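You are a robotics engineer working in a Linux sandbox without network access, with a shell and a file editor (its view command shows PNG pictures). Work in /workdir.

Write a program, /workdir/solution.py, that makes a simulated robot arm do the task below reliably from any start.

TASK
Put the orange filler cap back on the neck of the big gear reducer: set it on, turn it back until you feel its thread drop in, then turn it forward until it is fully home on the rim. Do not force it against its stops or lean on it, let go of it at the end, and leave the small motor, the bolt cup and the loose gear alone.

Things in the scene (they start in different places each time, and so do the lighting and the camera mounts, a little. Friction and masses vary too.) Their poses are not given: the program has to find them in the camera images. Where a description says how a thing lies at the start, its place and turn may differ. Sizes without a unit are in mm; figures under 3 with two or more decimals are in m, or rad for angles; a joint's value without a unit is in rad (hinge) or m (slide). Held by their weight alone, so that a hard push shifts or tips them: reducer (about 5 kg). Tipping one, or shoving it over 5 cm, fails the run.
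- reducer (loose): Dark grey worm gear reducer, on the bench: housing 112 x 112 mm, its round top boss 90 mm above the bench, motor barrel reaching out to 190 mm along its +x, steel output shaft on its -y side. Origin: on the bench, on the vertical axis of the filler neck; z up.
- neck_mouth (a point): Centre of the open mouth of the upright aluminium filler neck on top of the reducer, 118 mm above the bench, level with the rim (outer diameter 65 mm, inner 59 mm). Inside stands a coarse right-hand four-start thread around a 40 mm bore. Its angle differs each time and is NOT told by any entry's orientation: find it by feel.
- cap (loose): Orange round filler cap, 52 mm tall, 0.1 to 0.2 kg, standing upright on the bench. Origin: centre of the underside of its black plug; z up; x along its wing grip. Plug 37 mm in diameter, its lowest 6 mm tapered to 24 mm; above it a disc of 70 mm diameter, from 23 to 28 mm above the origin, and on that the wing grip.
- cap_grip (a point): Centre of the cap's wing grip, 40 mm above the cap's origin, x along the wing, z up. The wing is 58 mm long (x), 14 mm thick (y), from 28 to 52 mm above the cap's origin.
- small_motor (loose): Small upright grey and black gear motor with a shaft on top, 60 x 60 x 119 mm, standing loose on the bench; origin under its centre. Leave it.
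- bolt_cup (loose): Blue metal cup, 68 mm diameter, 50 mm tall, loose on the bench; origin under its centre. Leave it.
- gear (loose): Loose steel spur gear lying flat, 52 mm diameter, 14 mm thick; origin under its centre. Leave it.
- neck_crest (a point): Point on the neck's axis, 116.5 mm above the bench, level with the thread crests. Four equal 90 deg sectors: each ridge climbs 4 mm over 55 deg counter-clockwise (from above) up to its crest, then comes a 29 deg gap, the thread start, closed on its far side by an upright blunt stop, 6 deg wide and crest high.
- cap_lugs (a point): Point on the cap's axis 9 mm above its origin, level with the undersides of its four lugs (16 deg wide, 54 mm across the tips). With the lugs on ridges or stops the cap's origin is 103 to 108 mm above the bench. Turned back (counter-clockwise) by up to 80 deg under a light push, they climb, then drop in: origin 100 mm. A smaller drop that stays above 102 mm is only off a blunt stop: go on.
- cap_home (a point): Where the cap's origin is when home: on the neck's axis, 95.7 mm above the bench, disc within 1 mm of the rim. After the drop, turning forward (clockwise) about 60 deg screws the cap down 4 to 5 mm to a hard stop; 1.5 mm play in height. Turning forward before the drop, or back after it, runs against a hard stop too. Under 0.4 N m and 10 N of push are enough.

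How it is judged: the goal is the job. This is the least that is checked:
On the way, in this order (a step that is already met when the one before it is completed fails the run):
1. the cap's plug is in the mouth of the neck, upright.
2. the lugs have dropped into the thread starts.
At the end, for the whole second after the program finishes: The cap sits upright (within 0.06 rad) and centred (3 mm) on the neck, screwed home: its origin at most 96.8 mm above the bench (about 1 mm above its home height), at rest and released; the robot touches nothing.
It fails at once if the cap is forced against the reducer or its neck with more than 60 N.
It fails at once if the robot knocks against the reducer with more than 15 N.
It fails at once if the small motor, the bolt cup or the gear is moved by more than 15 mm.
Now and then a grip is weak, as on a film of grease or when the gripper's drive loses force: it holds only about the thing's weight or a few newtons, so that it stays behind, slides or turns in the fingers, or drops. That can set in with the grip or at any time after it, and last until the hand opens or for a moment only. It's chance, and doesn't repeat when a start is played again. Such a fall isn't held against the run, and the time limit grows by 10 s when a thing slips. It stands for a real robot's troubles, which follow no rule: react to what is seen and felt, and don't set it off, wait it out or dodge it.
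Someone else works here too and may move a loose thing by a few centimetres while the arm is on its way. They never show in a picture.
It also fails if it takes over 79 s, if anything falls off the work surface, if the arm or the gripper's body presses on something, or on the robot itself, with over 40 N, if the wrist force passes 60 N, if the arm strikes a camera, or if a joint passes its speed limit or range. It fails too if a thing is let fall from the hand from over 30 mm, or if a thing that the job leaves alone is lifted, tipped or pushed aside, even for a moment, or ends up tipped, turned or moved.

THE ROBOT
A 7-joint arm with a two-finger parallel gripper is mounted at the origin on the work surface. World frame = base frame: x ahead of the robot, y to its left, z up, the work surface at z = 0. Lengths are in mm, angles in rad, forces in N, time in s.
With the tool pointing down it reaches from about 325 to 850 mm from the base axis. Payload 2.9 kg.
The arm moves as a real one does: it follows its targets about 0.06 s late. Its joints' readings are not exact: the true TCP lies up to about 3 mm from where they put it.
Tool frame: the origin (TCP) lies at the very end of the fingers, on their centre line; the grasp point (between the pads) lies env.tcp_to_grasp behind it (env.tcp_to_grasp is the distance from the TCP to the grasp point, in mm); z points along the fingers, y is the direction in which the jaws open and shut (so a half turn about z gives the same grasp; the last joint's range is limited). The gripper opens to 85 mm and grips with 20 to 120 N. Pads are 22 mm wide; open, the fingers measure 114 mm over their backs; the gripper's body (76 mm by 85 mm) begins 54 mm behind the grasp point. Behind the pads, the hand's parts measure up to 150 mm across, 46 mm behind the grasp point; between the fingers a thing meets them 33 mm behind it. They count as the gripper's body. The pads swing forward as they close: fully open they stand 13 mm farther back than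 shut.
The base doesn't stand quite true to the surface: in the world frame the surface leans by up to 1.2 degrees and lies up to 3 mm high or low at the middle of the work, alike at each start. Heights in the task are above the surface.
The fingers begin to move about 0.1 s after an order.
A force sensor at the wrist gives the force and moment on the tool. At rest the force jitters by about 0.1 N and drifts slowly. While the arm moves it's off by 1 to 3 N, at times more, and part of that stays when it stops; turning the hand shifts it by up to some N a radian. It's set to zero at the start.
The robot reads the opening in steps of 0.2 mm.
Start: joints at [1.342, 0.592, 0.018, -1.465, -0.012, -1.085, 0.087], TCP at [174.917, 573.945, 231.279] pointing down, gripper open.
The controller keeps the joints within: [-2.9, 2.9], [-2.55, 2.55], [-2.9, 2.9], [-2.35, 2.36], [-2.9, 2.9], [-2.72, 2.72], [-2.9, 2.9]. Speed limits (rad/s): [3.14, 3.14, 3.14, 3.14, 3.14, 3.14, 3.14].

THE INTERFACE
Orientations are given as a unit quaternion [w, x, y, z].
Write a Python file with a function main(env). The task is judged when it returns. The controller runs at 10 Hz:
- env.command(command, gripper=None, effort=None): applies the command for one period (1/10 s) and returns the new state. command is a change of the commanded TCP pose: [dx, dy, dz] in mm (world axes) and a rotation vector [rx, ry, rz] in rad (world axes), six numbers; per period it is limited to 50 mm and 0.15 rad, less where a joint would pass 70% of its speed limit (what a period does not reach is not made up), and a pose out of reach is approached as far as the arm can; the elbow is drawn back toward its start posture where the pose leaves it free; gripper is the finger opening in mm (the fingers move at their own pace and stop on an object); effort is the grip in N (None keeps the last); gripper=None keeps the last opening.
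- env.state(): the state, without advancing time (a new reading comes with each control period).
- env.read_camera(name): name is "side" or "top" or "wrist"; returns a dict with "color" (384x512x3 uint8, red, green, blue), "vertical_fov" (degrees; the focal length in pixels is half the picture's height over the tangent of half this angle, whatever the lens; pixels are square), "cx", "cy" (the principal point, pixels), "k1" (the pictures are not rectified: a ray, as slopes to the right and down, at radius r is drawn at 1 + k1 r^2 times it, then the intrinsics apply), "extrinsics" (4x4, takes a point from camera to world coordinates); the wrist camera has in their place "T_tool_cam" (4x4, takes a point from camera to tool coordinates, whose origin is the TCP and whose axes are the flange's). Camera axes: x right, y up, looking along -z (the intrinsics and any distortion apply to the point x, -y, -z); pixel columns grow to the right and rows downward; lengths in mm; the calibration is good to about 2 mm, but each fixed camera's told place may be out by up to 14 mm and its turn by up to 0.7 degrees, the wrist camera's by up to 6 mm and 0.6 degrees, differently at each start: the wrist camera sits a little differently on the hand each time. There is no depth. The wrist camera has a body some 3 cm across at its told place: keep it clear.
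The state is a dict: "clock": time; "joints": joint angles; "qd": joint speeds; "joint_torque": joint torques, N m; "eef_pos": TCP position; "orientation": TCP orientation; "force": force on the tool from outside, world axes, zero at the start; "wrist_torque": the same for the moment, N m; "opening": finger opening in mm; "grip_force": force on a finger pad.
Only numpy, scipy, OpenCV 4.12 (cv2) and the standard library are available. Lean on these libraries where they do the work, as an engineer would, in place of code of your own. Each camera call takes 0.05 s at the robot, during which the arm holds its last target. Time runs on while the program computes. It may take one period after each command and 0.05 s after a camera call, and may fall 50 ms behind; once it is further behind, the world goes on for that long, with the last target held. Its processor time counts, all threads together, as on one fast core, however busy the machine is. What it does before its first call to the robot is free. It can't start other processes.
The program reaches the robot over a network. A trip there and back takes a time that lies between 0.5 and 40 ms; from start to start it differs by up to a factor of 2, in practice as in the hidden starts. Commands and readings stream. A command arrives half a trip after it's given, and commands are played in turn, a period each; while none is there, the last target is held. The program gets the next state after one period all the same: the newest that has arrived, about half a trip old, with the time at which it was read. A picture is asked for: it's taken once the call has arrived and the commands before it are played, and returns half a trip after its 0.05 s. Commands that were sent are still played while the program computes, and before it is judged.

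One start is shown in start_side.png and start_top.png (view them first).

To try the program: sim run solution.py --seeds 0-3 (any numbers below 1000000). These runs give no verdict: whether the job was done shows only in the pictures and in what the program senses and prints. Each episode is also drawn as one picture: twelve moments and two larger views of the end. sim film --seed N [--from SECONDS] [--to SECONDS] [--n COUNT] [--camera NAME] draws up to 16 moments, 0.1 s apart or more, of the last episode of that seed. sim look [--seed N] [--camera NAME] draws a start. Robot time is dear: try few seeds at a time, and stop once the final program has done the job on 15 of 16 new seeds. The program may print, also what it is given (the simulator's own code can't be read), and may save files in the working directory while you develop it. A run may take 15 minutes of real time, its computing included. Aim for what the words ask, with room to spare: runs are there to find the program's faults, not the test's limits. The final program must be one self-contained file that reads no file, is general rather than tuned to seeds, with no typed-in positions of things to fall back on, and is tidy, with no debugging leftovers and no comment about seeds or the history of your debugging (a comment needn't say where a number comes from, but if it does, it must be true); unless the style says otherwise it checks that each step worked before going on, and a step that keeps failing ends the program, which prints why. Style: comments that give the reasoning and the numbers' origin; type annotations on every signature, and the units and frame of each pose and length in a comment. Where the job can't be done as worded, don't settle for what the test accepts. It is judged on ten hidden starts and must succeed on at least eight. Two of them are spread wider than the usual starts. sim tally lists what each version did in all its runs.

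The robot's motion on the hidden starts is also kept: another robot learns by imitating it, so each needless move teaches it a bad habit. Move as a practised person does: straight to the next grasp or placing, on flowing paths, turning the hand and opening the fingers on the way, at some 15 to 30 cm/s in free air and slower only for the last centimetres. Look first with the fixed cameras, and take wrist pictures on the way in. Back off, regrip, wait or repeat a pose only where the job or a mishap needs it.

View /workdir/start_side.png

View /workdir/start_top.png

```bash
cd /workdir; ls -la; sim --help; sim run --help; sim film --help; sim look --help; nproc; python3 -c "import cv2,scipy,numpy;print(cv2.__version__,scipy.__version__,numpy.__version__)"
```

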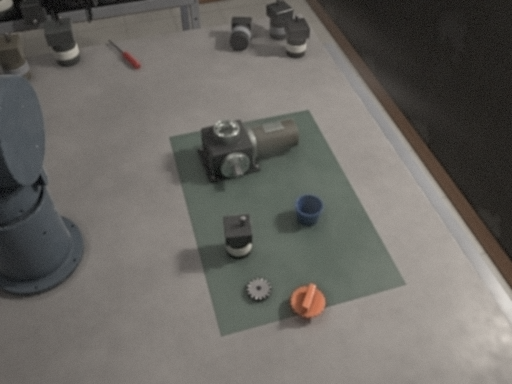

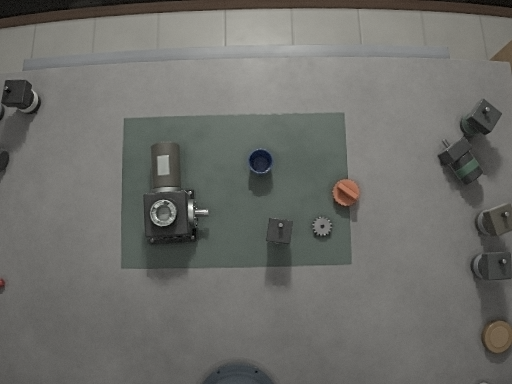

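```text
total 476
drwxr-xr-x  3 agent agent   4096 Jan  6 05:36 .
drwxr-xr-x 23 root  root    4096 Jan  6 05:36 ..
drwxr-xr-x  2 agent agent   4096 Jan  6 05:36 pics
-rw-r--r--  1 agent agent 247426 Jan  1  1970 start_side.png
-rw-r--r--  1 agent agent 223774 Jan  1  1970 start_top.png
usage: sim [-h] {run,look,film,tally} ...

positional arguments:
  {run,look,film,tally}

options:
  -h, --help            show this help message and exit
usage: sim run [-h] [--seeds SEEDS] [--film] program

positional arguments:
  program

options:
  -h, --help     show this help message and exit
  --seeds SEEDS
  --film
usage: sim film [-h] [--seed SEED] [--from START] [--to STOP] [--n N]
                [--camera CAMERA]

options:
  -h, --help       show this help message and exit
  --seed SEED
  --from START
  --to STOP
  --n N
  --camera CAMERA
usage: sim look [-h] [--seed SEED] [--camera CAMERA]

options:
  -h, --help       show this help message and exit
  --seed SEED
  --camera CAMERA
4
4.12.0 1.16.1 2.3.5
```

```bash
cd /workdir; for s in 1 2 3 4 5 6; do sim look --seed $s --camera top; done; sim look --seed 1 --camera wrist; sim look --seed 1; ls pics; sim tally
```

```text
picture: /workdir/pics/look_1.png
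picture: /workdir/pics/look_2.png
picture: /workdir/pics/look_3.png
picture: /workdir/pics/look_4.png
picture: /workdir/pics/look_5.png
picture: /workdir/pics/look_6.png
picture: /workdir/pics/look_7.png
picture: /workdir/pics/look_8.png
look_1.png
look_2.png
look_3.png
look_4.png
look_5.png
look_6.png
look_7.png
look_8.png
no runs yet
```

```bash
cd /workdir; python3 -c "
import cv2,numpy as np
I=[cv2.imread(f'pics/look_{i}.png') for i in range(1,9)]
print([i.shape for i in I])
I=[cv2.resize(i,(512,384)) for i in I]+[np.zeros((384,512,3),np.uint8)]
cv2.imwrite('pics/m.png',np.vstack([np.hstack(I[i:i+3]) for i in (0,3,6)]))"
```

View /workdir/pics/m.png

```text
[(384, 512, 3), (384, 512, 3), (384, 512, 3), (384, 512, 3), (384, 512, 3), (384, 512, 3), (384, 512, 3), (384, 512, 3)]
```

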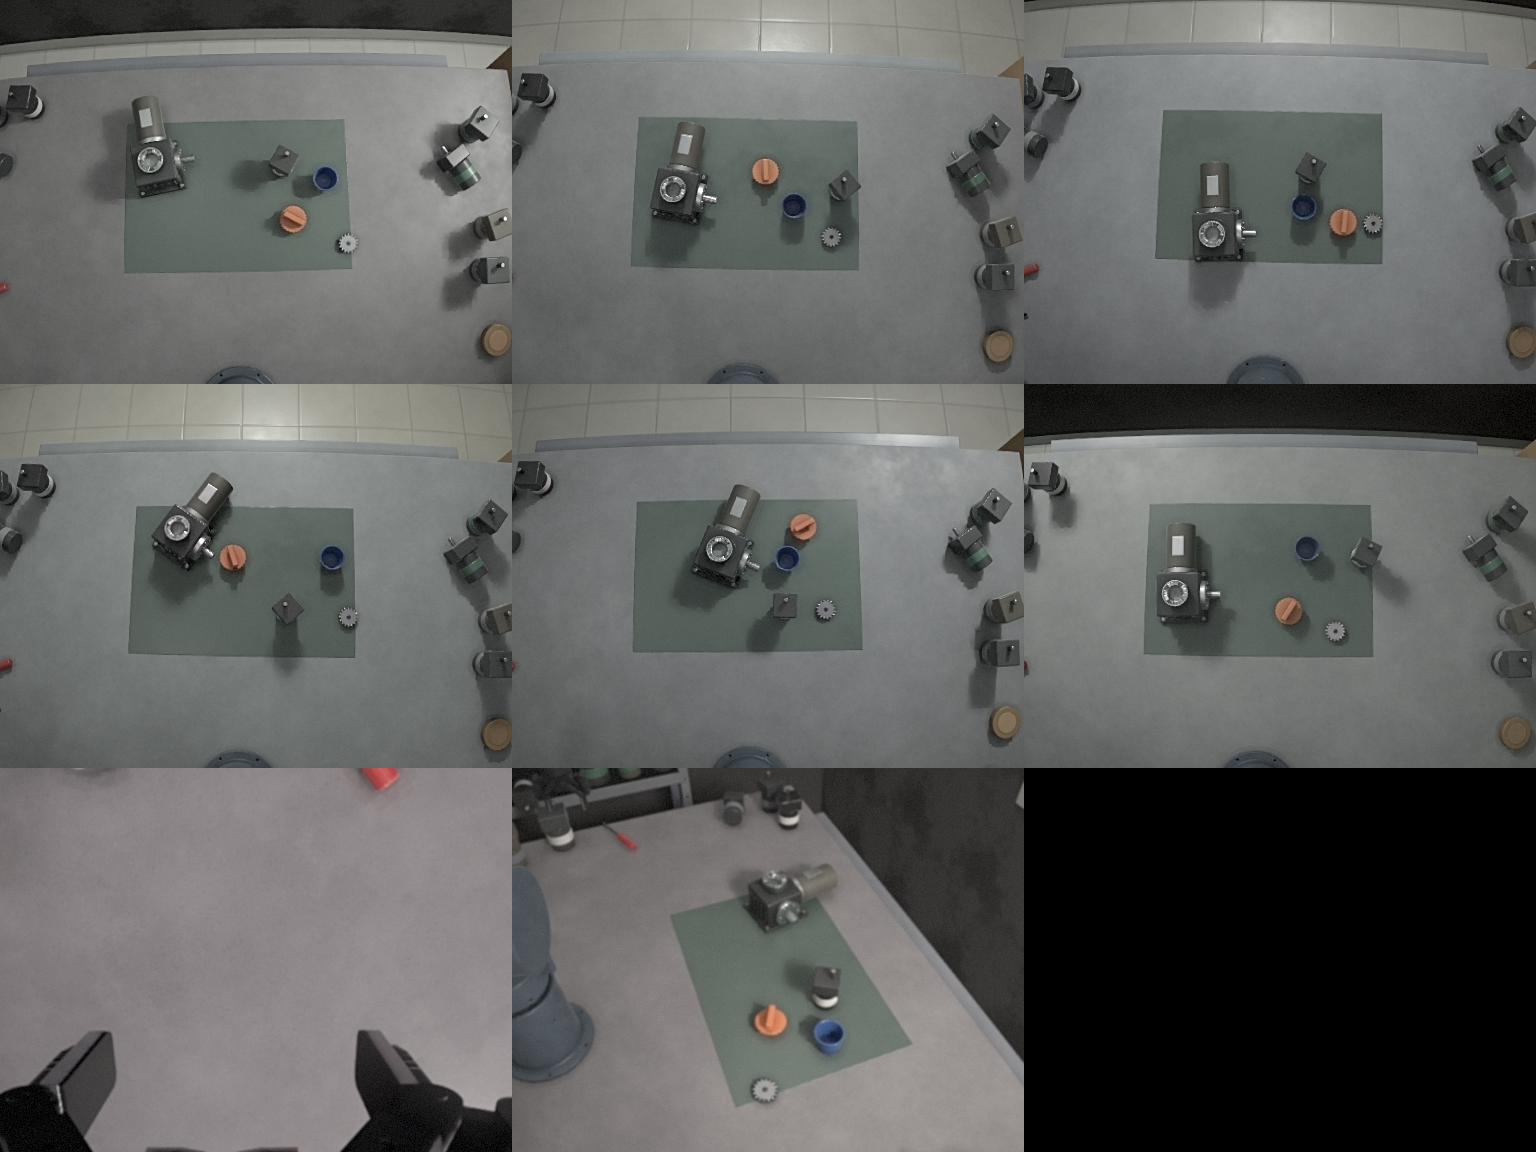

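```bash
cd /workdir; mkdir -p d; cat > p0.py <<'E'
import numpy as np, pickle, time
def main(env):
    np.set_printoptions(precision=3,suppress=True)
    s=env.state(); print(s, env.tcp_to_grasp)
    o={}
    for n in ("top","side","wrist"):
        c=env.read_camera(n); o[n]=c
        print(n,{k:v for k,v in c.items() if k!="color"}); print(env.state()['clock'])
    o['s']=s
    pickle.dump(o,open(f"/workdir/d/p0_{int(time.time()*1000)}.pkl","wb"))
E
sim run p0.py --seeds 0-1; ls d
```

```text
seed 0: ran (1.52 s)
  peaks (forces smoothed over 0.04 s; joint_speed as a share of its limit): {'wrist_N': 0.29, 'joint_speed': 0.0}
  printed:
    {'clock': 0.0, 'joints': array([ 1.341,  0.602,  0.02 , -1.465, -0.011, -1.085,  0.087]), 'qd': array([-0.009, -0.005, -0.009,  0.003, -0.002,  0.001,  0.   ]), 'joint_torque': array([  0.363, -82.688,  -7.017,  39.138,  -1.74 ,  -0.044,   0.007]), 'eef_pos': array([173.458, 573.128, 225.118]), 'orientation': array([ 0.002,  0.803,  0.595, -0.004]), 'force': array([0., 0., 0.]), 'wrist_torque': array([-0.001, -0.001, -0.002]), 'grip_force': 0.0, 'opening': 85.417} 18.700000000000003
    top {'vertical_fov': 45.16042134438955, 'cx': 254.30785902614562, 'cy': 196.54184527239252, 'k1': -0.1912950499468207, 'extrinsics': array([[  -0.013,    0.99 ,   -0.141,  389.587],
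           [  -1.   ,   -0.013,   -0.003,  -58.58 ],
           [  -0.004,    0.141,    0.99 , 1230.02 ],
           [   0.   ,    0.   ,    0.   ,    1.   ]])}
    0.0667
    side {'vertical_fov': 42.62887189269898, 'cx': 260.7769971291086, 'cy': 192.87351387410993, 'k1': -0.060862858010476785, 'extrinsics': array([[   0.945,    0.24 ,   -0.221,  292.977],
           [  -0.326,    0.702,   -0.633, -772.415],
           [   0.003,    0.67 ,    0.742,  936.712],
           [   0.   ,    0.   ,    0.   ,    1.   ]])}
    0.1417
    wrist {'vertical_fov': 51.18599941635694, 'cx': 253.58418919241637, 'cy': 195.40642780530905, 'k1': -0.04205367346467156, 'T_tool_cam': array([[   0.001,    0.966,    0.257,   65.009],
           [   1.   ,   -0.001,   -0.   ,    2.294],
           [  -0.   ,    0.257,   -0.966, -142.298],
           [   0.   ,    0.   ,    0.   ,    1.   ]])}
    0.2167
seed 1: ran (1.54 s)
  peaks (forces smoothed over 0.04 s; joint_speed as a share of its limit): {'wrist_N': 0.29, 'joint_speed': 0.0}
  printed:
    {'clock': 0.0, 'joints': array([ 1.341,  0.602,  0.02 , -1.465, -0.011, -1.085,  0.087]), 'qd': array([-0.009, -0.005, -0.006,  0.004, -0.001, -0.   ,  0.001]), 'joint_torque': array([  0.364, -82.681,  -7.014,  39.147,  -1.734,  -0.041,   0.007]), 'eef_pos': array([173.462, 573.131, 225.096]), 'orientation': array([ 0.002,  0.803,  0.595, -0.004]), 'force': array([0., 0., 0.]), 'wrist_torque': array([ 0.002, -0.005,  0.001]), 'grip_force': 0.0, 'opening': 85.417} 18.700000000000003
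    top {'vertical_fov': 45.16042134438955, 'cx': 254.30785902614562, 'cy': 196.54184527239252, 'k1': -0.1912950499468207, 'extrinsics': array([[  -0.02 ,    0.988,   -0.151,  362.092],
           [  -1.   ,   -0.022,   -0.012,  -45.069],
           [  -0.015,    0.151,    0.988, 1244.626],
           [   0.   ,    0.   ,    0.   ,    1.   ]])}
    0.0667
    side {'vertical_fov': 42.62887189269898, 'cx': 260.7769971291086, 'cy': 192.87351387410993, 'k1': -0.060862858010476785, 'extrinsics': array([[   0.935,    0.276,   -0.222,  292.668],
           [  -0.354,    0.699,   -0.621, -759.004],
           [  -0.017,    0.659,    0.752,  952.165],
           [   0.   ,    0.   ,    0.   ,    1.   ]])}
    0.15
    wrist {'vertical_fov': 51.18599941635694, 'cx': 253.58418919241637, 'cy': 195.40642780530905, 'k1': -0.04205367346467156, 'T_tool_cam': array([[   0.001,    0.966,    0.257,   65.01 ],
           [   1.   ,   -0.001,   -0.   ,    2.292],
           [  -0.   ,    0.257,   -0.966, -142.301],
           [   0.   ,    0.   ,    0.   ,    1.   ]])}
    0.225
2 run
p0_1799215282583.pkl
p0_1799215283363.pkl
```

```bash
cd /workdir; python3 -c "
import cv2,numpy as np,pickle,glob
P=[pickle.load(open(f,'rb')) for f in sorted(glob.glob('d/p0*'))]
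C=[(150,159),(160,189),(188,233),(177,144),(207,165),(150,209)]
r=[cv2.resize(cv2.imread(f'pics/look_{i+1}.png')[y-32:y+32,x-32:x+32],(256,256),interpolation=cv2.INTER_CUBIC) for i,(x,y) in enumerate(C)]
w=[cv2.resize(p['wrist']['color'][230:,:,::-1],None,fx=3,fy=3,interpolation=cv2.INTER_CUBIC) for p in P]
cv2.imwrite('pics/m.png',np.vstack([np.hstack(r)]+w))"
```

View /workdir/pics/m.png

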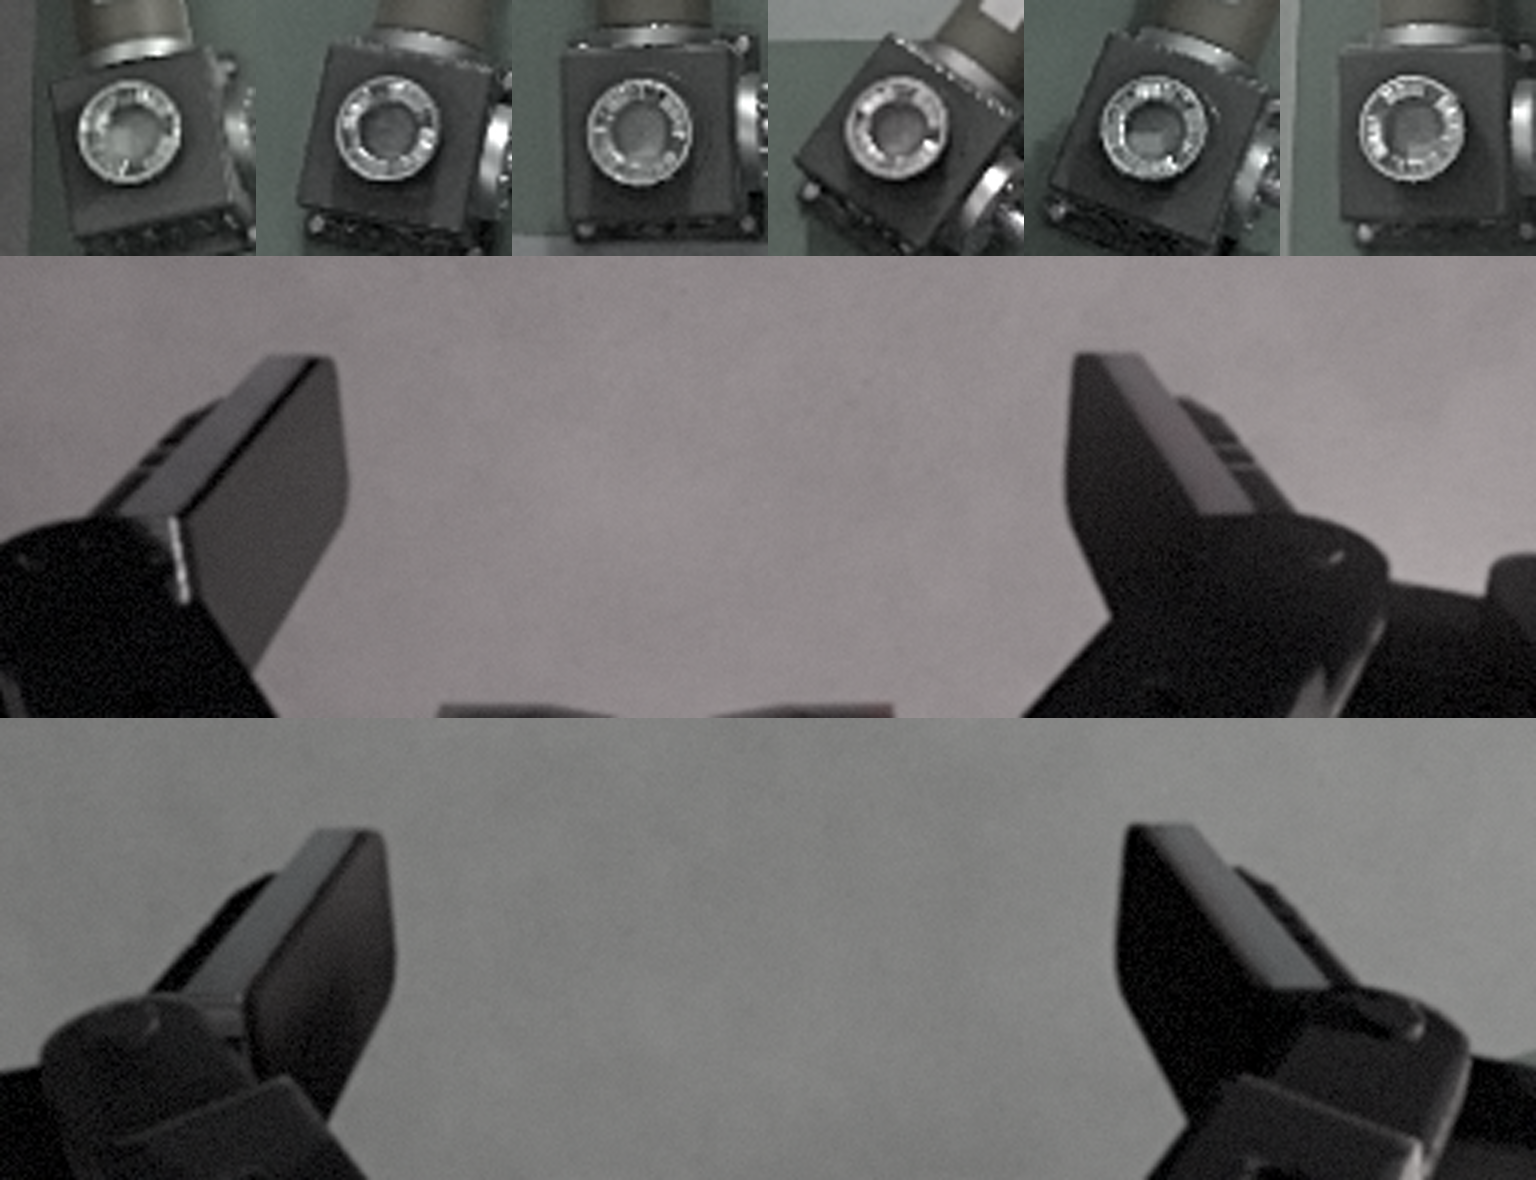

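```bash
cd /workdir; cat > lib0.py <<'E'
import numpy as np, cv2, pickle, time
from scipy.spatial.transform import Rotation as Rot
class Cam:
    def __init__(s,c,T):
        s.img=c['color']; s.f=192/np.tan(np.radians(c['vertical_fov'])/2); s.c=np.array([c['cx'],c['cy']]); s.k1=c['k1']; s.T=np.array(T)
    def proj(s,P):
        q=(P-s.T[:3,3])@s.T[:3,:3]; u=np.stack([q[...,0],-q[...,1]],-1)/-q[...,2:3]
        return s.c+s.f*u*(1+s.k1*(u**2).sum(-1,keepdims=True))
    def plane(s,x0,x1,y0,y1,z,st):
        X,Y=np.meshgrid(np.arange(x0,x1,st),np.arange(y0,y1,st),indexing='ij'); P=np.stack([X,Y,X*0+z],-1)
        return cv2.remap(s.img,s.proj(P).astype(np.float32),None,cv2.INTER_LINEAR),P
def top_find(cam):
    im,P=cam.plane(280,860,-450,450,118,2.)
    g=cv2.cvtColor(im,cv2.COLOR_RGB2GRAY).astype(np.float32)
    r=np.hypot(*np.mgrid[-24:25,-24:25])*2
    t=np.where(r<20,.5,np.where(r<32.5,1,0)).astype(np.float32)
    m=cv2.matchTemplate(g,t,cv2.TM_CCOEFF_NORMED); i,j=np.unravel_index(m.argmax(),m.shape)
    neck=P[i+24,j+24]
    im,P=cam.plane(280,860,-450,450,30,2.); h=cv2.cvtColor(im,cv2.COLOR_RGB2HSV)
    k=cv2.inRange(h,(3,100,90),(15,255,255)); n,l,st,ce=cv2.connectedComponentsWithStats(k); b=1+st[1:,4].argmax()
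    return neck,m.max(),P[l==b].mean(0)
def pose(s):
    T=np.eye(4); T[:3,:3]=Rot.from_quat(s['orientation'],scalar_first=True).as_matrix(); T[:3,3]=s['eef_pos']; return T
def down(y): return Rot.from_euler('z',y)*Rot.from_euler('x',np.pi)
E
cat lib0.py > p1.py; cat >> p1.py <<'E'
def main(env):
    np.set_printoptions(precision=3,suppress=True)
    s=env.state(); c=env.read_camera('top'); neck,sc,cap=top_find(Cam(c,c['extrinsics'])); print(neck,sc,cap)
    L=[];pics=[('start',env.read_camera('wrist'),env.state())]
    p=np.array(s['eef_pos']); R=Rot.from_quat(s['orientation'],scalar_first=True)
    def go(q,y,tag):
        nonlocal p,R
        d=np.array(q)-p; w=(down(y)*R.inv()).as_rotvec()
        n=int(max(np.linalg.norm(d)/22,np.linalg.norm(w)/.09,4))+1
        t=np.linspace(0,1,n+1); 
        for k in list(np.diff(3*t*t-2*t**3))+[0]*3:
            s=env.command(np.r_[d*k,w*k]); p=p+d*k; R=Rot.from_rotvec(w*k)*R; L.append((p,R.as_quat(),s))
        print(tag,s['eef_pos']-p,(Rot.from_quat(s['orientation'],scalar_first=True)*R.inv()).as_rotvec(),s['force'],s['wrist_torque'],s['joints'])
        pics.append((tag,env.read_camera('wrist'),env.state()))
    go(neck+[0,0,110],1.3,'neck')
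    go(neck+[0,0,50],1.5,'neck')
    go(neck+[0,0,50],0,'neck')
    go(neck+[0,0,50],-1.5,'neck')
    go(neck+[0,50,70],-1.5,'neck')
    go(neck+[-50,-30,70],0,'neck')
    go(cap+[0,0,160],0,'cap')
    go(cap+[0,0,110],-1.5,'cap')
    go(cap+[0,0,110],1.2,'cap')
    go(cap+[0,0,50],1.2,'cap')
    pickle.dump((c,neck,cap,pics,L),open(f"/workdir/d/p1_{int(time.time()*1000)}.pkl","wb"))
E
sim run p1.py --seeds 6; sim run p1.py --seeds 2;  python3 -c "
import cv2,numpy as np,pickle,glob
I=[]
for f in sorted(glob.glob('d/p1*')):
  p=pickle.load(open(f,'rb'))[3]; I+=[p[i][1]['color'][...,::-1] for i in (1,3,6,7,8,10)]
cv2.imwrite('pics/m.png',np.vstack([np.hstack(I[i:i+3]) for i in (0,3,6,9)]))"
```

View /workdir/pics/m.png

```text
seed 6: ran (20.12 s)
  peaks (forces smoothed over 0.04 s; joint_speed as a share of its limit): {'wrist_N': 1.8, 'joint_speed': 0.39}
  printed:
    [512. 196. 118.] 0.8046365 [478.636 -86.063  30.   ]
    neck [0.899 1.566 6.053] [ 0.011 -0.004  0.   ] [-0.242 -0.315  0.279] [-0.032  0.02  -0.003] [ 0.499  0.522 -0.076 -1.595  0.054 -1.019 -0.895]
    neck [1.816 1.086 5.413] [ 0.009  0.001 -0.   ] [-0.433 -0.052  0.039] [-0.021  0.024 -0.013] [ 0.465  0.585 -0.028 -1.67   0.031 -0.884 -1.078]
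    neck [0.5   2.485 2.785] [-0.003 -0.008  0.002] [-0.026 -0.493  0.354] [-0.012  0.011  0.016] [ 0.641  0.685 -0.292 -1.577  0.225 -0.908  0.272]
    neck [-0.528  1.877  5.268] [-0.012  0.009  0.002] [-0.707 -1.209  0.092] [-0.034  0.05   0.036] [ 0.702  0.744 -0.41  -1.514  0.324 -0.964  1.698]
    neck [2.215 4.878 7.289] [-0.008 -0.004  0.005] [-0.296 -0.805  0.548] [0.008 0.02  0.051] [ 0.727  0.703 -0.313 -1.47   0.228 -1.005  1.856]
    neck [ 1.803 -2.072  8.88 ] [-0.003 -0.013  0.   ] [ 0.207 -1.268  0.082] [-0.057 -0.007  0.02 ] [ 0.438  0.441  0.005 -1.847 -0.014 -0.843  0.451]
    cap [1.914 1.147 6.263] [-0.001 -0.012  0.   ] [ 0.354 -0.614  0.144] [-0.03   0.022  0.021] [-0.019  0.462 -0.081 -1.826  0.048 -0.843 -0.124]
    cap [3.121 2.693 3.773] [-0.01   0.004  0.002] [-0.43  -1.161 -0.094] [-0.02   0.003  0.046] [ 0.16   0.66  -0.34  -1.75   0.279 -0.783  1.184]
    cap [ 3.964 -0.186  8.671] [ 0.007 -0.015 -0.   ] [ 0.665 -0.053 -0.026] [-0.004 -0.013  0.001] [-0.225  0.462  0.184 -1.97  -0.114 -0.705 -1.175]
    cap [-0.774  1.02   4.808] [ 0.009  0.001 -0.001] [-0.139 -0.212  0.083] [-0.015  0.031  0.001] [-0.153  0.6    0.091 -1.974 -0.078 -0.573 -1.212]
seed 6 drawn, picture: /workdir/pics/film_3_6.png
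1 run
seed 2: ran (20.22 s)
  peaks (forces smoothed over 0.04 s; joint_speed as a share of its limit): {'wrist_N': 2.23, 'joint_speed': 0.4}; upsets: ['cap was moved 19 mm at 12.0 s']
  printed:
    [570. 184. 118.] 0.7692635 [636.425 -48.861  30.   ]
    neck [1.236 1.712 5.805] [ 0.01  -0.004  0.002] [-0.048 -0.051  0.055] [-0.009  0.019 -0.006] [ 0.401  0.599 -0.022 -1.45   0.023 -1.086 -0.929]
    neck [2.209 1.004 6.07 ] [ 0.01  -0.001 -0.001] [0.335 0.129 0.178] [-0.003 -0.025  0.007] [ 0.372  0.654  0.022 -1.526 -0.006 -0.958 -1.107]
    neck [0.49  3.346 2.043] [-0.003 -0.007  0.003] [-0.566  0.312 -0.119] [ 0.037  0.017 -0.004] [ 0.532  0.745 -0.23  -1.436  0.181 -0.977  0.257]
    neck [-0.63   1.905  4.575] [-0.013  0.009  0.002] [-0.596  0.363  0.183] [ 0.009 -0.004  0.005] [ 0.585  0.797 -0.339 -1.375  0.271 -1.029  1.696]
    neck [2.685 5.975 7.908] [-0.007 -0.004  0.006] [-0.752  0.815  0.088] [ 0.051  0.021 -0.001] [ 0.61   0.758 -0.241 -1.333  0.179 -1.071  1.841]
    neck [ 1.589 -2.474  8.9  ] [-0.004 -0.012 -0.001] [ 0.103 -0.633  0.373] [-0.035  0.003  0.002] [ 0.328  0.509  0.065 -1.72  -0.051 -0.905  0.417]
    cap [0.913 0.918 4.452] [ 0.    -0.009 -0.002] [-0.088 -0.673  0.054] [-0.036  0.015 -0.006] [-0.052  0.677  0.085 -1.408 -0.062 -1.05   0.046]
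    cap [3.295 4.55  4.762] [-0.009  0.002  0.004] [-0.459  0.771 -0.073] [ 0.061 -0.014 -0.003] [ 0.099  0.826 -0.165 -1.329  0.133 -0.999  1.409]
    cap [ 3.559 -0.381 10.902] [ 0.007 -0.014 -0.   ] [0.09  0.241 0.732] [ 0.007  0.    -0.001] [-0.216  0.67   0.329 -1.551 -0.243 -0.947 -1.013]
    cap [-2.387  1.128  3.27 ] [ 0.009  0.004 -0.   ] [ 0.134  0.101 -0.352] [-0.003  0.013 -0.002] [-0.152  0.778  0.234 -1.555 -0.208 -0.837 -1.043]
seed 2 drawn, picture: /workdir/pics/film_4_2.png
1 run
```

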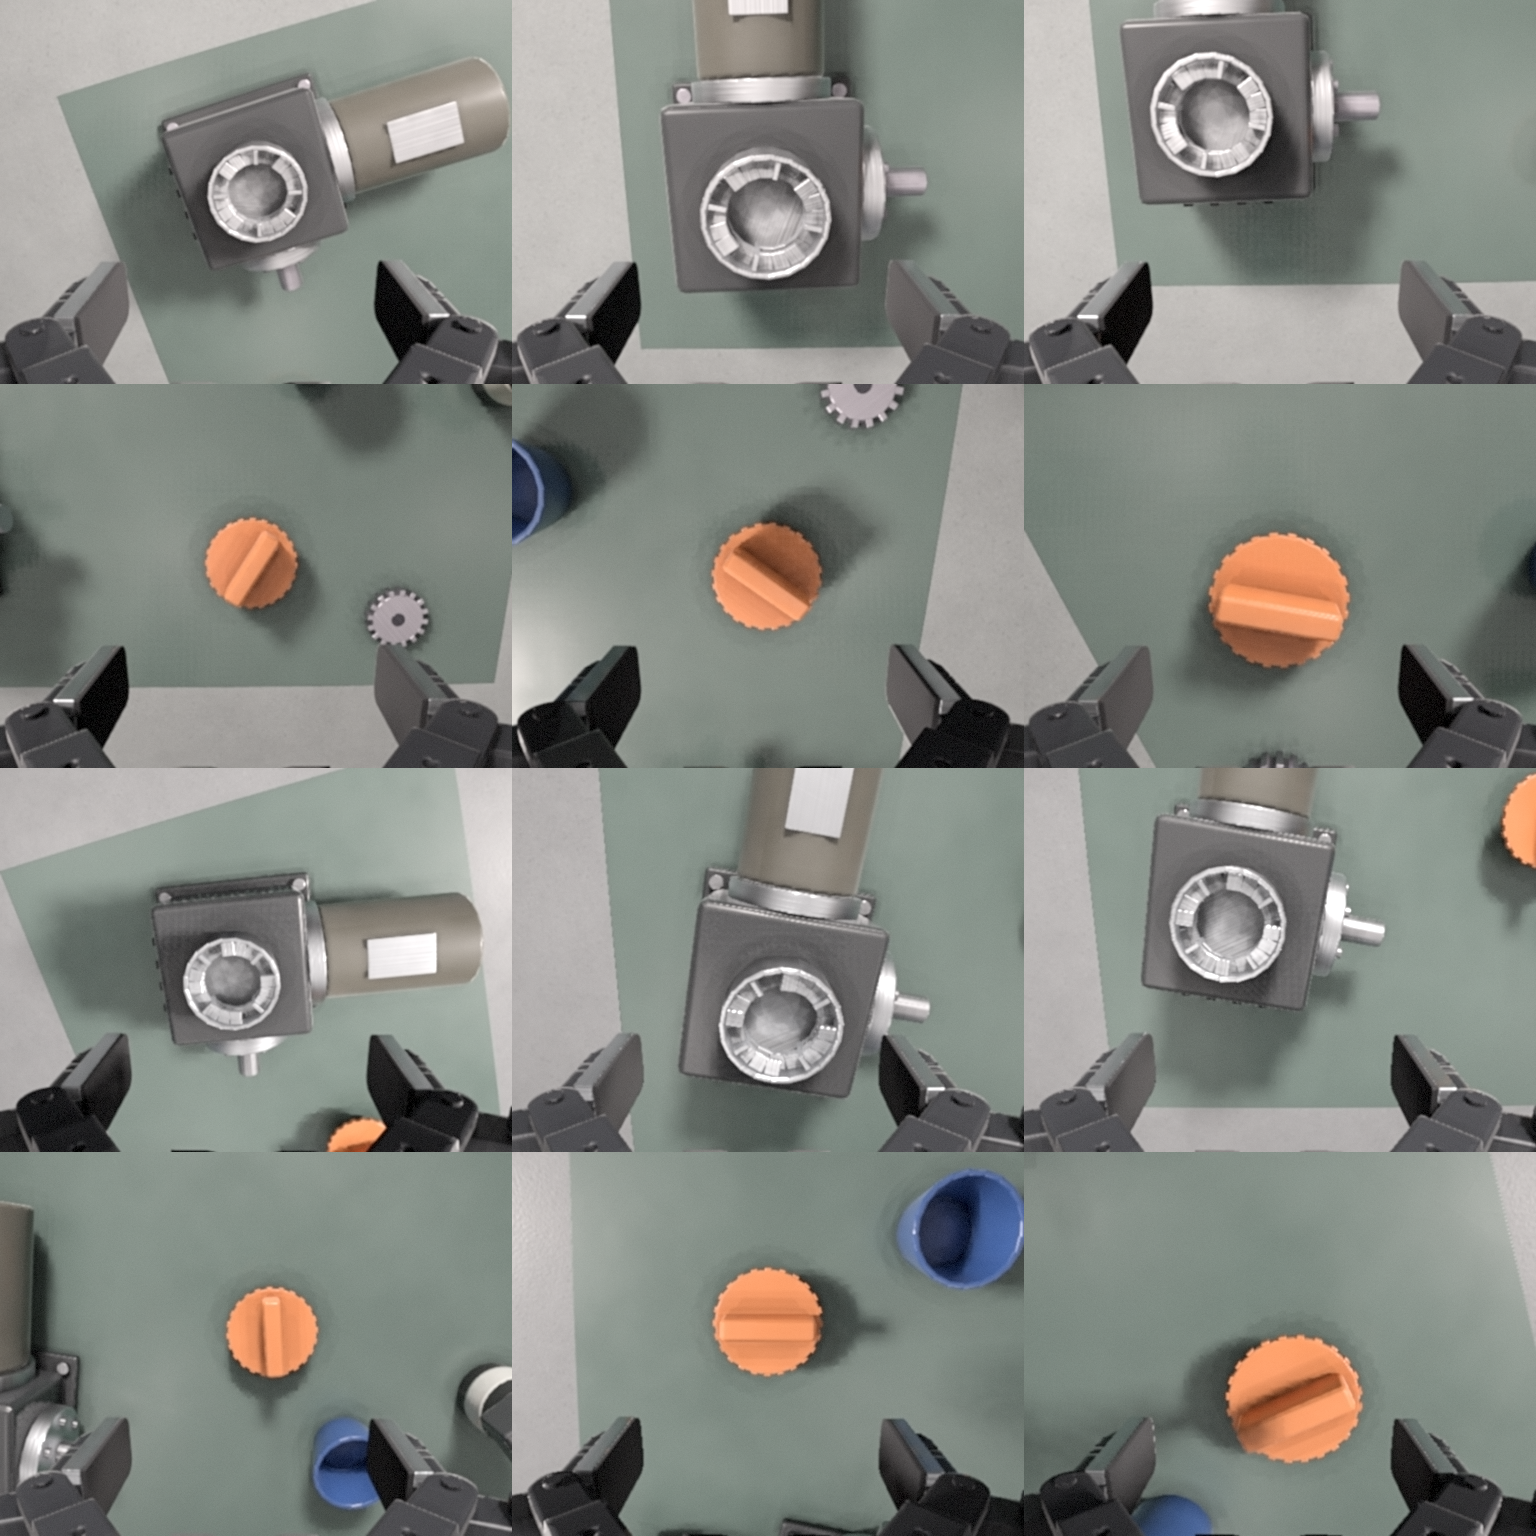

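```bash
cd /workdir; python3 -c "import matplotlib" ; python3 -c "
from lib0 import *
import glob
np.set_printoptions(precision=2,suppress=True,linewidth=200)
c,neck,cap,pics,L=pickle.load(open(sorted(glob.glob('d/p1*'))[0],'rb'))
for p,q,s in L[:75]+L[-25:]:
  print('%.3f'%s['clock'],p,s['eef_pos']-p-[1.45,.8,6.17],1e3*(Rot.from_quat(s['orientation'],scalar_first=True)*Rot.from_quat(q).inv()).as_rotvec(),s['force'],s['wrist_torque'])
for t,c,s in pics: print(s['clock'],s['eef_pos'],s['qd'])
"
```

```text
0.225 [175.21 571.23 225.14] [-3.02  1.13 -6.05] [ 0.15 -0.1  -0.33] [0.06 0.1  0.41] [ 0.   -0.01 -0.01]
0.325 [180.16 565.72 225.18] [-8.16  6.65 -5.95] [0.5  0.65 6.88] [-1.06  0.5  -0.74] [0.06 0.09 0.  ]
0.425 [188.04 556.94 225.25] [-9.17  9.7  -3.49] [ 2.85 -2.59  9.23] [-0.79  0.88  0.57] [0.06 0.05 0.  ]
0.525 [198.57 545.2  225.33] [-8.46  9.75 -1.53] [ 5.86 -4.12  4.02] [-0.57  0.28  0.13] [ 0.02  0.02 -0.  ]
0.625 [211.45 530.85 225.44] [-9.11 10.6   0.17] [ 8.26 -4.56  1.55] [-0.18  0.66  0.  ] [ 0.02  0.03 -0.  ]
0.725 [226.39 514.21 225.57] [-10.17  12.14   0.86] [ 9.22 -4.92  1.09] [-0.34  0.61  0.93] [ 0.02  0.03 -0.01]
0.825 [243.09 495.61 225.71] [-11.32  13.51   0.95] [ 9.36 -4.92  1.08] [-0.64  0.33  0.61] [ 0.01  0.03 -0.  ]
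0.925 [261.26 475.36 225.87] [-12.24  14.57   1.03] [ 9.39 -5.01  0.94] [-0.52  0.82 -0.27] [ 0.01  0.03 -0.01]
1.025 [280.6  453.81 226.03] [-13.02  15.4    1.23] [ 9.54 -5.12  0.9 ] [-0.44  0.58 -0.36] [ 0.01  0.03 -0.  ]
1.125 [300.83 431.28 226.2 ] [-13.53  16.04   1.46] [ 9.82 -5.36  0.78] [0.35 0.83 0.14] [-0.01  0.02 -0.01]
1.225 [321.64 408.09 226.38] [-13.86  16.38   1.61] [ 9.88 -5.57  0.63] [ 1.55 -0.26  0.05] [-0.01  0.03 -0.01]
1.325 [342.75 384.57 226.56] [-14.    16.55   1.72] [ 9.99 -5.73  0.49] [1.07 0.21 0.4 ] [-0.01  0.03 -0.01]
1.425 [363.86 361.05 226.74] [-13.95  16.43   1.78] [ 9.93 -5.84  0.17] [-0.29  0.37  0.4 ] [-0.02  0.03 -0.  ]
1.525 [384.67 337.86 226.92] [-13.68  16.08   1.82] [ 9.86 -5.97 -0.04] [ 0.19 -0.83  1.14] [-0.03  0.02 -0.  ]
1.625 [404.9  315.33 227.09] [-13.64  15.1    1.76] [ 9.59 -5.82 -0.34] [-0.65 -0.01  0.08] [-0.01  0.01 -0.  ]
1.725 [424.24 293.78 227.25] [-14.53  12.82   1.76] [ 9.61 -5.68 -1.05] [-0.39  0.13  0.05] [-0.02  0.   -0.  ]
1.825 [442.41 273.53 227.41] [-13.96  11.58   3.15] [12.79 -9.43 -1.86] [-0.62 -0.41  0.12] [-0.04  0.02 -0.01]
1.925 [459.11 254.93 227.55] [-10.53  11.82   4.91] [ 17.36 -17.25  -2.3 ] [ 0.05  0.29 -0.25] [-0.03  0.01  0.  ]
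2.025 [474.05 238.29 227.68] [-8.32  9.57  4.97] [ 16.85 -19.71  -4.44] [ 0.31 -0.21  0.12] [-0.05  0.01  0.  ]
2.125 [486.93 223.94 227.79] [-6.89  6.14  4.86] [ 14.63 -19.34  -7.47] [-0.09  0.26  0.13] [-0.05  0.   -0.  ]
2.225 [497.45 212.21 227.88] [-4.95  2.54  5.05] [ 13.3  -19.99 -11.08] [ 0.65 -0.55 -0.26] [-0.07 -0.02 -0.  ]
2.325 [505.34 203.42 227.94] [-3.55  0.66  4.94] [ 13.37 -18.69 -11.59] [ 0.31 -0.77 -0.04] [-0.07 -0.   -0.01]
2.425 [510.29 197.91 227.99] [-2.25  0.73  3.76] [ 13.48 -13.59  -8.72] [ 0.62 -0.43  0.43] [-0.05 -0.02 -0.01]
2.525 [512. 196. 228.] [-0.56  0.1   1.5 ] [13.19 -8.55 -6.75] [ 1.05 -0.4   0.5 ] [-0.05 -0.04  0.  ]
2.625 [512. 196. 228.] [-0.32  0.04  0.05] [12.88 -4.69 -4.97] [0.37 0.09 0.18] [-0.02 -0.01 -0.01]
2.725 [512. 196. 228.] [-0.66  0.93 -0.05] [12.37 -3.9  -1.95] [0.13 0.5  0.16] [-0.    0.02 -0.  ]
2.825 [512. 196. 228.] [-0.55  0.77 -0.12] [10.64 -3.85  0.24] [-0.24 -0.31  0.28] [-0.03  0.02 -0.  ]
2.992 [512.   196.   221.76] [-0.19  0.49  5.97] [  9.95  -3.53 -14.61] [-0.55 -0.25  0.69] [-0.03  0.03  0.  ]
3.092 [512.   196.   206.88] [ 1.97  1.3  16.26] [ 10.8   -5.54 -32.68] [0.59 0.94 2.32] [-0.   -0.01 -0.01]
3.192 [512.   196.   189.12] [ 2.49  1.71 17.31] [ 11.58  -5.56 -40.2 ] [0.08 1.39 1.09] [-0.01  0.02 -0.  ]
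3.292 [512.   196.   174.24] [ 1.16  1.11 13.09] [  9.85  -0.65 -34.95] [-0.63  0.04 -0.8 ] [-0.02  0.02 -0.01]
3.392 [512. 196. 168.] [0.28 0.65 4.8 ] [  8.51   3.14 -16.56] [-0.08  0.24 -1.11] [-0.01  0.02 -0.  ]
3.492 [512. 196. 168.] [ 0.24  0.29 -0.49] [ 8.42  2.51 -2.22] [-0.09  0.08 -0.78] [-0.02 -0.    0.  ]
3.592 [512. 196. 168.] [0.7  0.59 0.02] [ 9.31  0.3  -0.46] [-0.01  0.28  0.69] [ 0.01 -0.01 -0.  ]
3.692 [512. 196. 168.] [ 0.37  0.29 -0.76] [ 9.13  0.7  -0.35] [-0.43 -0.05  0.04] [-0.02  0.02 -0.01]
3.867 [512. 196. 168.] [ 0.04  0.11 -1.14] [ 9.12  0.58 14.32] [-0.45 -0.03 -0.5 ] [-0.02  0.03  0.  ]
3.967 [512. 196. 168.] [ 0.4  -1.55 -0.74] [ 7.01 -0.91 31.84] [ 0.01  1.02 -0.14] [ 0.02  0.01 -0.  ]
4.067 [512. 196. 168.] [-0.39 -4.03  0.48] [ 5.6  -2.49 46.15] [-0.25 -0.13  0.27] [-0.01 -0.01 -0.  ]
4.167 [512. 196. 168.] [-2.41 -4.73  0.61] [ 5.32 -1.88 59.72] [-0.56  0.2  -0.17] [-0.03  0.05 -0.  ]
4.267 [512. 196. 168.] [-1.95 -4.42  0.58] [ 5.63 -4.01 71.05] [0.12 0.34 0.91] [-0.01  0.01 -0.  ]
4.367 [512. 196. 168.] [-1.31 -4.11  0.39] [ 5.76 -6.37 79.76] [0.35 0.87 0.03] [-0.01  0.01  0.  ]
4.467 [512. 196. 168.] [-0.58 -3.81  0.26] [ 5.75 -9.27 86.09] [ 0.02 -0.04  0.08] [-0.01  0.03 -0.01]
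4.567 [512. 196. 168.] [ 0.26 -3.51  0.16] [  5.59 -12.49  89.85] [ 0.18 -0.24  0.4 ] [-0.02  0.01  0.  ]
4.667 [512. 196. 168.] [ 1.33 -3.06  0.09] [  5.48 -16.25  91.29] [ 0.01 -0.61  0.81] [-0.02  0.02  0.  ]
4.767 [512. 196. 168.] [ 1.55 -3.    0.01] [  4.44 -17.42  90.16] [ 0.56 -0.79  0.51] [-0.02  0.02 -0.  ]
4.867 [512. 196. 168.] [ 1.25 -3.12 -0.14] [  3.   -17.02  86.51] [ 0.7  -0.32  0.15] [-0.02  0.02  0.01]
4.967 [512. 196. 168.] [ 1.27 -3.1  -0.28] [  1.81 -17.28  80.43] [ 0.52 -0.33  0.31] [-0.02  0.02  0.01]
5.067 [512. 196. 168.] [ 1.24 -3.1  -0.38] [  0.62 -17.26  71.98] [ 0.44 -0.6   0.25] [-0.02  0.02  0.01]
5.167 [512. 196. 168.] [ 1.23 -3.15 -0.49] [ -0.41 -17.14  60.87] [ 0.38 -0.43 -0.09] [-0.02  0.02  0.03]
5.267 [512. 196. 168.] [ 1.19 -3.16 -0.6 ] [ -1.27 -16.97  47.54] [ 0.08 -0.75 -0.33] [-0.01  0.02  0.01]
5.367 [512. 196. 168.] [ 1.22 -3.15 -0.63] [ -1.79 -16.94  31.63] [ 0.64 -0.7  -0.03] [-0.02  0.02  0.02]
5.467 [512. 196. 168.] [ 1.21 -3.2  -0.64] [ -1.86 -16.89  11.59] [ 0.76 -0.64  0.32] [-0.04  0.02  0.03]
5.567 [512. 196. 168.] [-0.11 -3.42 -0.7 ] [ -2.54 -13.31  -4.3 ] [ 0.37 -1.85  0.42] [-0.09  0.02  0.03]
5.667 [512. 196. 168.] [-1.12 -0.05 -1.94] [-2.02 -9.88 -1.92] [ 0.19 -0.31  0.66] [0.   0.02 0.03]
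5.767 [512. 196. 168.] [-0.95  1.68 -3.39] [-3.45 -7.56  2.2 ] [-0.03 -0.49  0.35] [-0.01  0.01  0.02]
5.933 [512. 196. 168.] [ 0.96  1.28 -1.37] [ -1.96 -10.6    9.86] [ 0.19 -0.55  0.51] [-0.02  0.02  0.02]
6.033 [512. 196. 168.] [2.06 1.1  0.23] [ -1.   -13.21  27.29] [ 0.47 -0.47  0.35] [-0.02 -0.01  0.02]
6.133 [512. 196. 168.] [1.93 1.42 0.27] [ -0.86 -13.18  45.92] [ 0.38 -0.35  0.41] [-0.01  0.01  0.03]
6.233 [512. 196. 168.] [ 1.28 -0.29  0.78] [ -2.99 -11.51  62.51] [ 0.24 -0.11  0.95] [-0.01 -0.01  0.03]
6.333 [512. 196. 168.] [ 0.37 -2.69  2.78] [ -2.59 -11.73  69.55] [-0.32 -1.03 -0.1 ] [-0.06  0.04  0.04]
6.433 [512. 196. 168.] [ 1.28 -2.38  4.22] [ -1.88 -14.05  78.06] [ 0.2  -0.32  0.33] [-0.03  0.01  0.03]
6.533 [512. 196. 168.] [ 1.11 -2.24  3.9 ] [ -2.81 -12.73  84.5 ] [-0.11 -1.11  0.05] [-0.03  0.02  0.04]
6.633 [512. 196. 168.] [ 0.92 -2.28  3.52] [ -4.01 -11.13  88.34] [-0.21 -1.68 -0.45] [-0.04  0.02  0.03]
6.733 [512. 196. 168.] [ 0.86 -2.26  3.33] [-4.88 -9.83 89.72] [ 0.41 -0.57  0.26] [-0.03  0.02  0.03]
6.833 [512. 196. 168.] [ 0.8  -2.28  3.2 ] [-5.71 -8.47 88.59] [ 0.58 -1.03  0.52] [-0.03  0.01  0.04]
6.933 [512. 196. 168.] [ 0.72 -2.26  3.08] [-6.24 -7.03 84.96] [ 0.05 -1.06  1.  ] [-0.03  0.01  0.05]
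7.033 [512. 196. 168.] [ 0.67 -2.25  2.93] [-6.73 -5.62 78.93] [-0.48 -0.83  0.14] [-0.03  0.02  0.05]
7.133 [512. 196. 168.] [ 0.65 -2.26  2.79] [-7.03 -4.35 70.36] [-0.13 -0.95  0.69] [-0.04  0.02  0.05]
7.233 [512. 196. 168.] [ 0.61 -2.26  2.7 ] [-7.23 -3.24 59.4 ] [-0.39 -1.26 -0.12] [-0.03  0.02  0.04]
7.333 [512. 196. 168.] [ 0.59 -2.26  2.6 ] [-7.41 -2.31 45.96] [-0.26 -1.05  0.64] [-0.03  0.02  0.05]
7.433 [512. 196. 168.] [ 0.55 -2.3   2.57] [-7.45 -1.94 29.25] [-0.03 -0.99  0.39] [-0.04  0.03  0.04]
7.533 [512. 196. 168.] [ 0.55 -2.16  2.6 ] [-7.28 -2.01  6.83] [-0.21 -2.2   0.19] [-0.09  0.01  0.05]
7.633 [512. 196. 168.] [-0.07  0.31  1.14] [-8.91  0.93 -0.69] [-0.27 -1.06  0.16] [-0.01  0.03  0.05]
7.733 [512. 196. 168.] [-0.47  2.18 -0.98] [-11.26   5.44   2.98] [ 0.2  -0.9   0.13] [ 0.01 -0.02  0.05]
7.833 [512. 196. 168.] [-1.98  1.08 -0.9 ] [-12.37   8.67   1.89] [-0.71 -1.21  0.09] [-0.03  0.05  0.04]
16.267 [478.64 -86.06 140.  ] [ 0.15 -0.82  0.97] [ -0.67 -11.56 -90.12] [ 0.79 -0.99 -0.37] [-0.02  0.01  0.02]
16.367 [478.64 -86.06 140.  ] [ 0.16 -0.86  0.99] [  0.51 -11.51 -88.35] [ 0.53 -0.71  0.07] [-0.02  0.    0.02]
16.467 [478.64 -86.06 140.  ] [ 0.13 -0.95  1.01] [  1.65 -11.3  -86.02] [ 0.8  -0.11 -0.28] [-0.02  0.01  0.02]
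16.567 [478.64 -86.06 140.  ] [ 0.12 -0.99  1.05] [  2.71 -10.97 -82.83] [ 1.28 -0.56 -0.08] [-0.01  0.01  0.01]
16.667 [478.64 -86.06 140.  ] [ 0.13 -1.02  1.05] [  3.7  -10.54 -78.89] [ 0.91 -0.61  0.23] [-0.02  0.01  0.01]
16.767 [478.64 -86.06 140.  ] [ 0.23 -1.09  1.1 ] [  4.51 -10.34 -74.22] [ 0.47 -0.61 -0.58] [-0.02  0.01  0.01]
16.867 [478.64 -86.06 140.  ] [ 0.32 -1.07  1.07] [  5.34 -10.01 -68.71] [0.4  0.4  0.67] [-0.01  0.02  0.  ]
16.967 [478.64 -86.06 140.  ] [ 0.53 -1.14  1.09] [  6.   -10.05 -62.66] [ 0.1  -0.49  0.41] [-0.01  0.01  0.  ]
17.067 [478.64 -86.06 140.  ] [ 0.74 -1.14  1.09] [  6.57 -10.13 -55.79] [-0.45 -0.32  0.44] [-0.01  0.01 -0.  ]
17.167 [478.64 -86.06 140.  ] [ 1.02 -1.13  1.12] [  7.02 -10.36 -48.08] [-0.15  0.25  0.03] [-0.01  0.02 -0.  ]
17.267 [478.64 -86.06 140.  ] [ 1.25 -1.13  1.1 ] [  7.4  -10.59 -39.81] [-0.2   0.34  0.17] [-0.01  0.01 -0.  ]
17.367 [478.64 -86.06 140.  ] [ 1.24 -1.16  1.11] [  7.35 -10.61 -29.71] [-0.49  0.16  0.23] [-0.01  0.02  0.  ]
17.467 [478.64 -86.06 140.  ] [ 1.24 -1.17  1.09] [  7.28 -10.62 -16.9 ] [ 0.11 -0.01 -0.19] [-0.01  0.02 -0.  ]
17.567 [478.64 -86.06 140.  ] [ 0.35 -2.46  1.22] [  5.37 -10.13  -3.34] [ 0.9  -0.15 -0.21] [-0.03 -0.01 -0.  ]
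17.667 [478.64 -86.06 140.  ] [-1.3  -2.69  1.86] [  5.94 -10.19  -1.61] [-0.9   0.26 -0.7 ] [-0.    0.07 -0.  ]
17.767 [478.64 -86.06 140.  ] [ 1.86 -2.07  3.69] [  5.66 -16.56  -1.01] [0.47 0.44 1.  ] [-0.01 -0.   -0.  ]
17.867 [478.64 -86.06 140.  ] [ 2.51 -0.99  2.5 ] [  6.92 -15.32  -0.27] [ 0.67 -0.05 -0.03] [-0.   -0.01  0.  ]
18.042 [478.64 -86.06 133.76] [-0.08 -0.32  5.72] [ 7.58 -5.42  0.5 ] [ 0.82 -0.33  1.03] [-0.02 -0.04  0.  ]
18.142 [478.64 -86.06 118.88] [-2.04 -0.41 13.3 ] [ 7.36  0.48 -0.71] [-1.07 -0.44  1.28] [-0.01  0.14 -0.  ]
18.242 [478.64 -86.06 101.12] [ 3.49 -0.78 15.87] [ 7.23 -8.56 -1.07] [-0.86 -0.3  -0.45] [-0.    0.04  0.  ]
18.342 [478.64 -86.06  86.24] [ 3.96 -0.57 12.08] [ 7.85 -6.3  -0.29] [-1.   -0.6  -0.97] [ 0.    0.03 -0.01]
18.442 [478.64 -86.06  80.  ] [ 1.97 -0.07  3.08] [ 9.16 -0.86 -0.22] [ 0.34  0.03 -1.13] [ 0. -0.  0.]
18.542 [478.64 -86.06  80.  ] [ 0.4   0.2  -2.27] [ 9.6   0.71 -0.36] [-0.12  0.35 -0.85] [-0.01  0.01  0.  ]
18.642 [478.64 -86.06  80.  ] [-0.22  0.07 -1.15] [ 8.96 -0.94 -0.37] [0.32 0.04 0.87] [-0.01 -0.02 -0.  ]
18.742 [478.64 -86.06  80.  ] [-2.22  0.22 -1.36] [ 9.26  0.99 -0.63] [-0.14 -0.21  0.08] [-0.01  0.03  0.  ]
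0.125 [173.29 573.23 225.13] [ 0.  0.  0. -0.  0.  0.  0.]
2.8917 [512.91 197.95 234.1 ] [-0.01 -0.    0.01  0.   -0.01 -0.   -0.  ]
3.7667 [513.64 197.12 173.32] [ 0.    0.    0.   -0.01  0.    0.01 -0.  ]
5.8333 [513.2  198.39 170.81] [-0.05 -0.04  0.05  0.   -0.05  0.    0.02]
7.9 [512.18 197.26 173.73] [-0.05 -0.07  0.07 -0.05 -0.07  0.07  0.03]
8.7667 [515.18 250.88 196.09] [-0.05 -0.04  0.06  0.01 -0.05  0.    0.02]
10.8333 [463.02 164.11 196.97] [ 0.04  0.01 -0.04 -0.    0.04  0.   -0.01]
12.4 [480.57 -85.23 196.59] [-0.   -0.   -0.01  0.01  0.01 -0.01 -0.  ]
14.4667 [480.94 -83.82 144.43] [-0.05 -0.07  0.05 -0.05 -0.05  0.02  0.02]
17.9417 [481.02 -85.6  147.36] [ 0.05  0.05 -0.06  0.03  0.04 -0.03 -0.02]
18.8083 [477.31 -84.96  85.25] [ 0.04  0.   -0.04 -0.01  0.04 -0.01 -0.02]
Traceback (most recent call last):
  File "<string>", line 1, in <module>
    import matplotlib
ModuleNotFoundError: No module named 'matplotlib'
```

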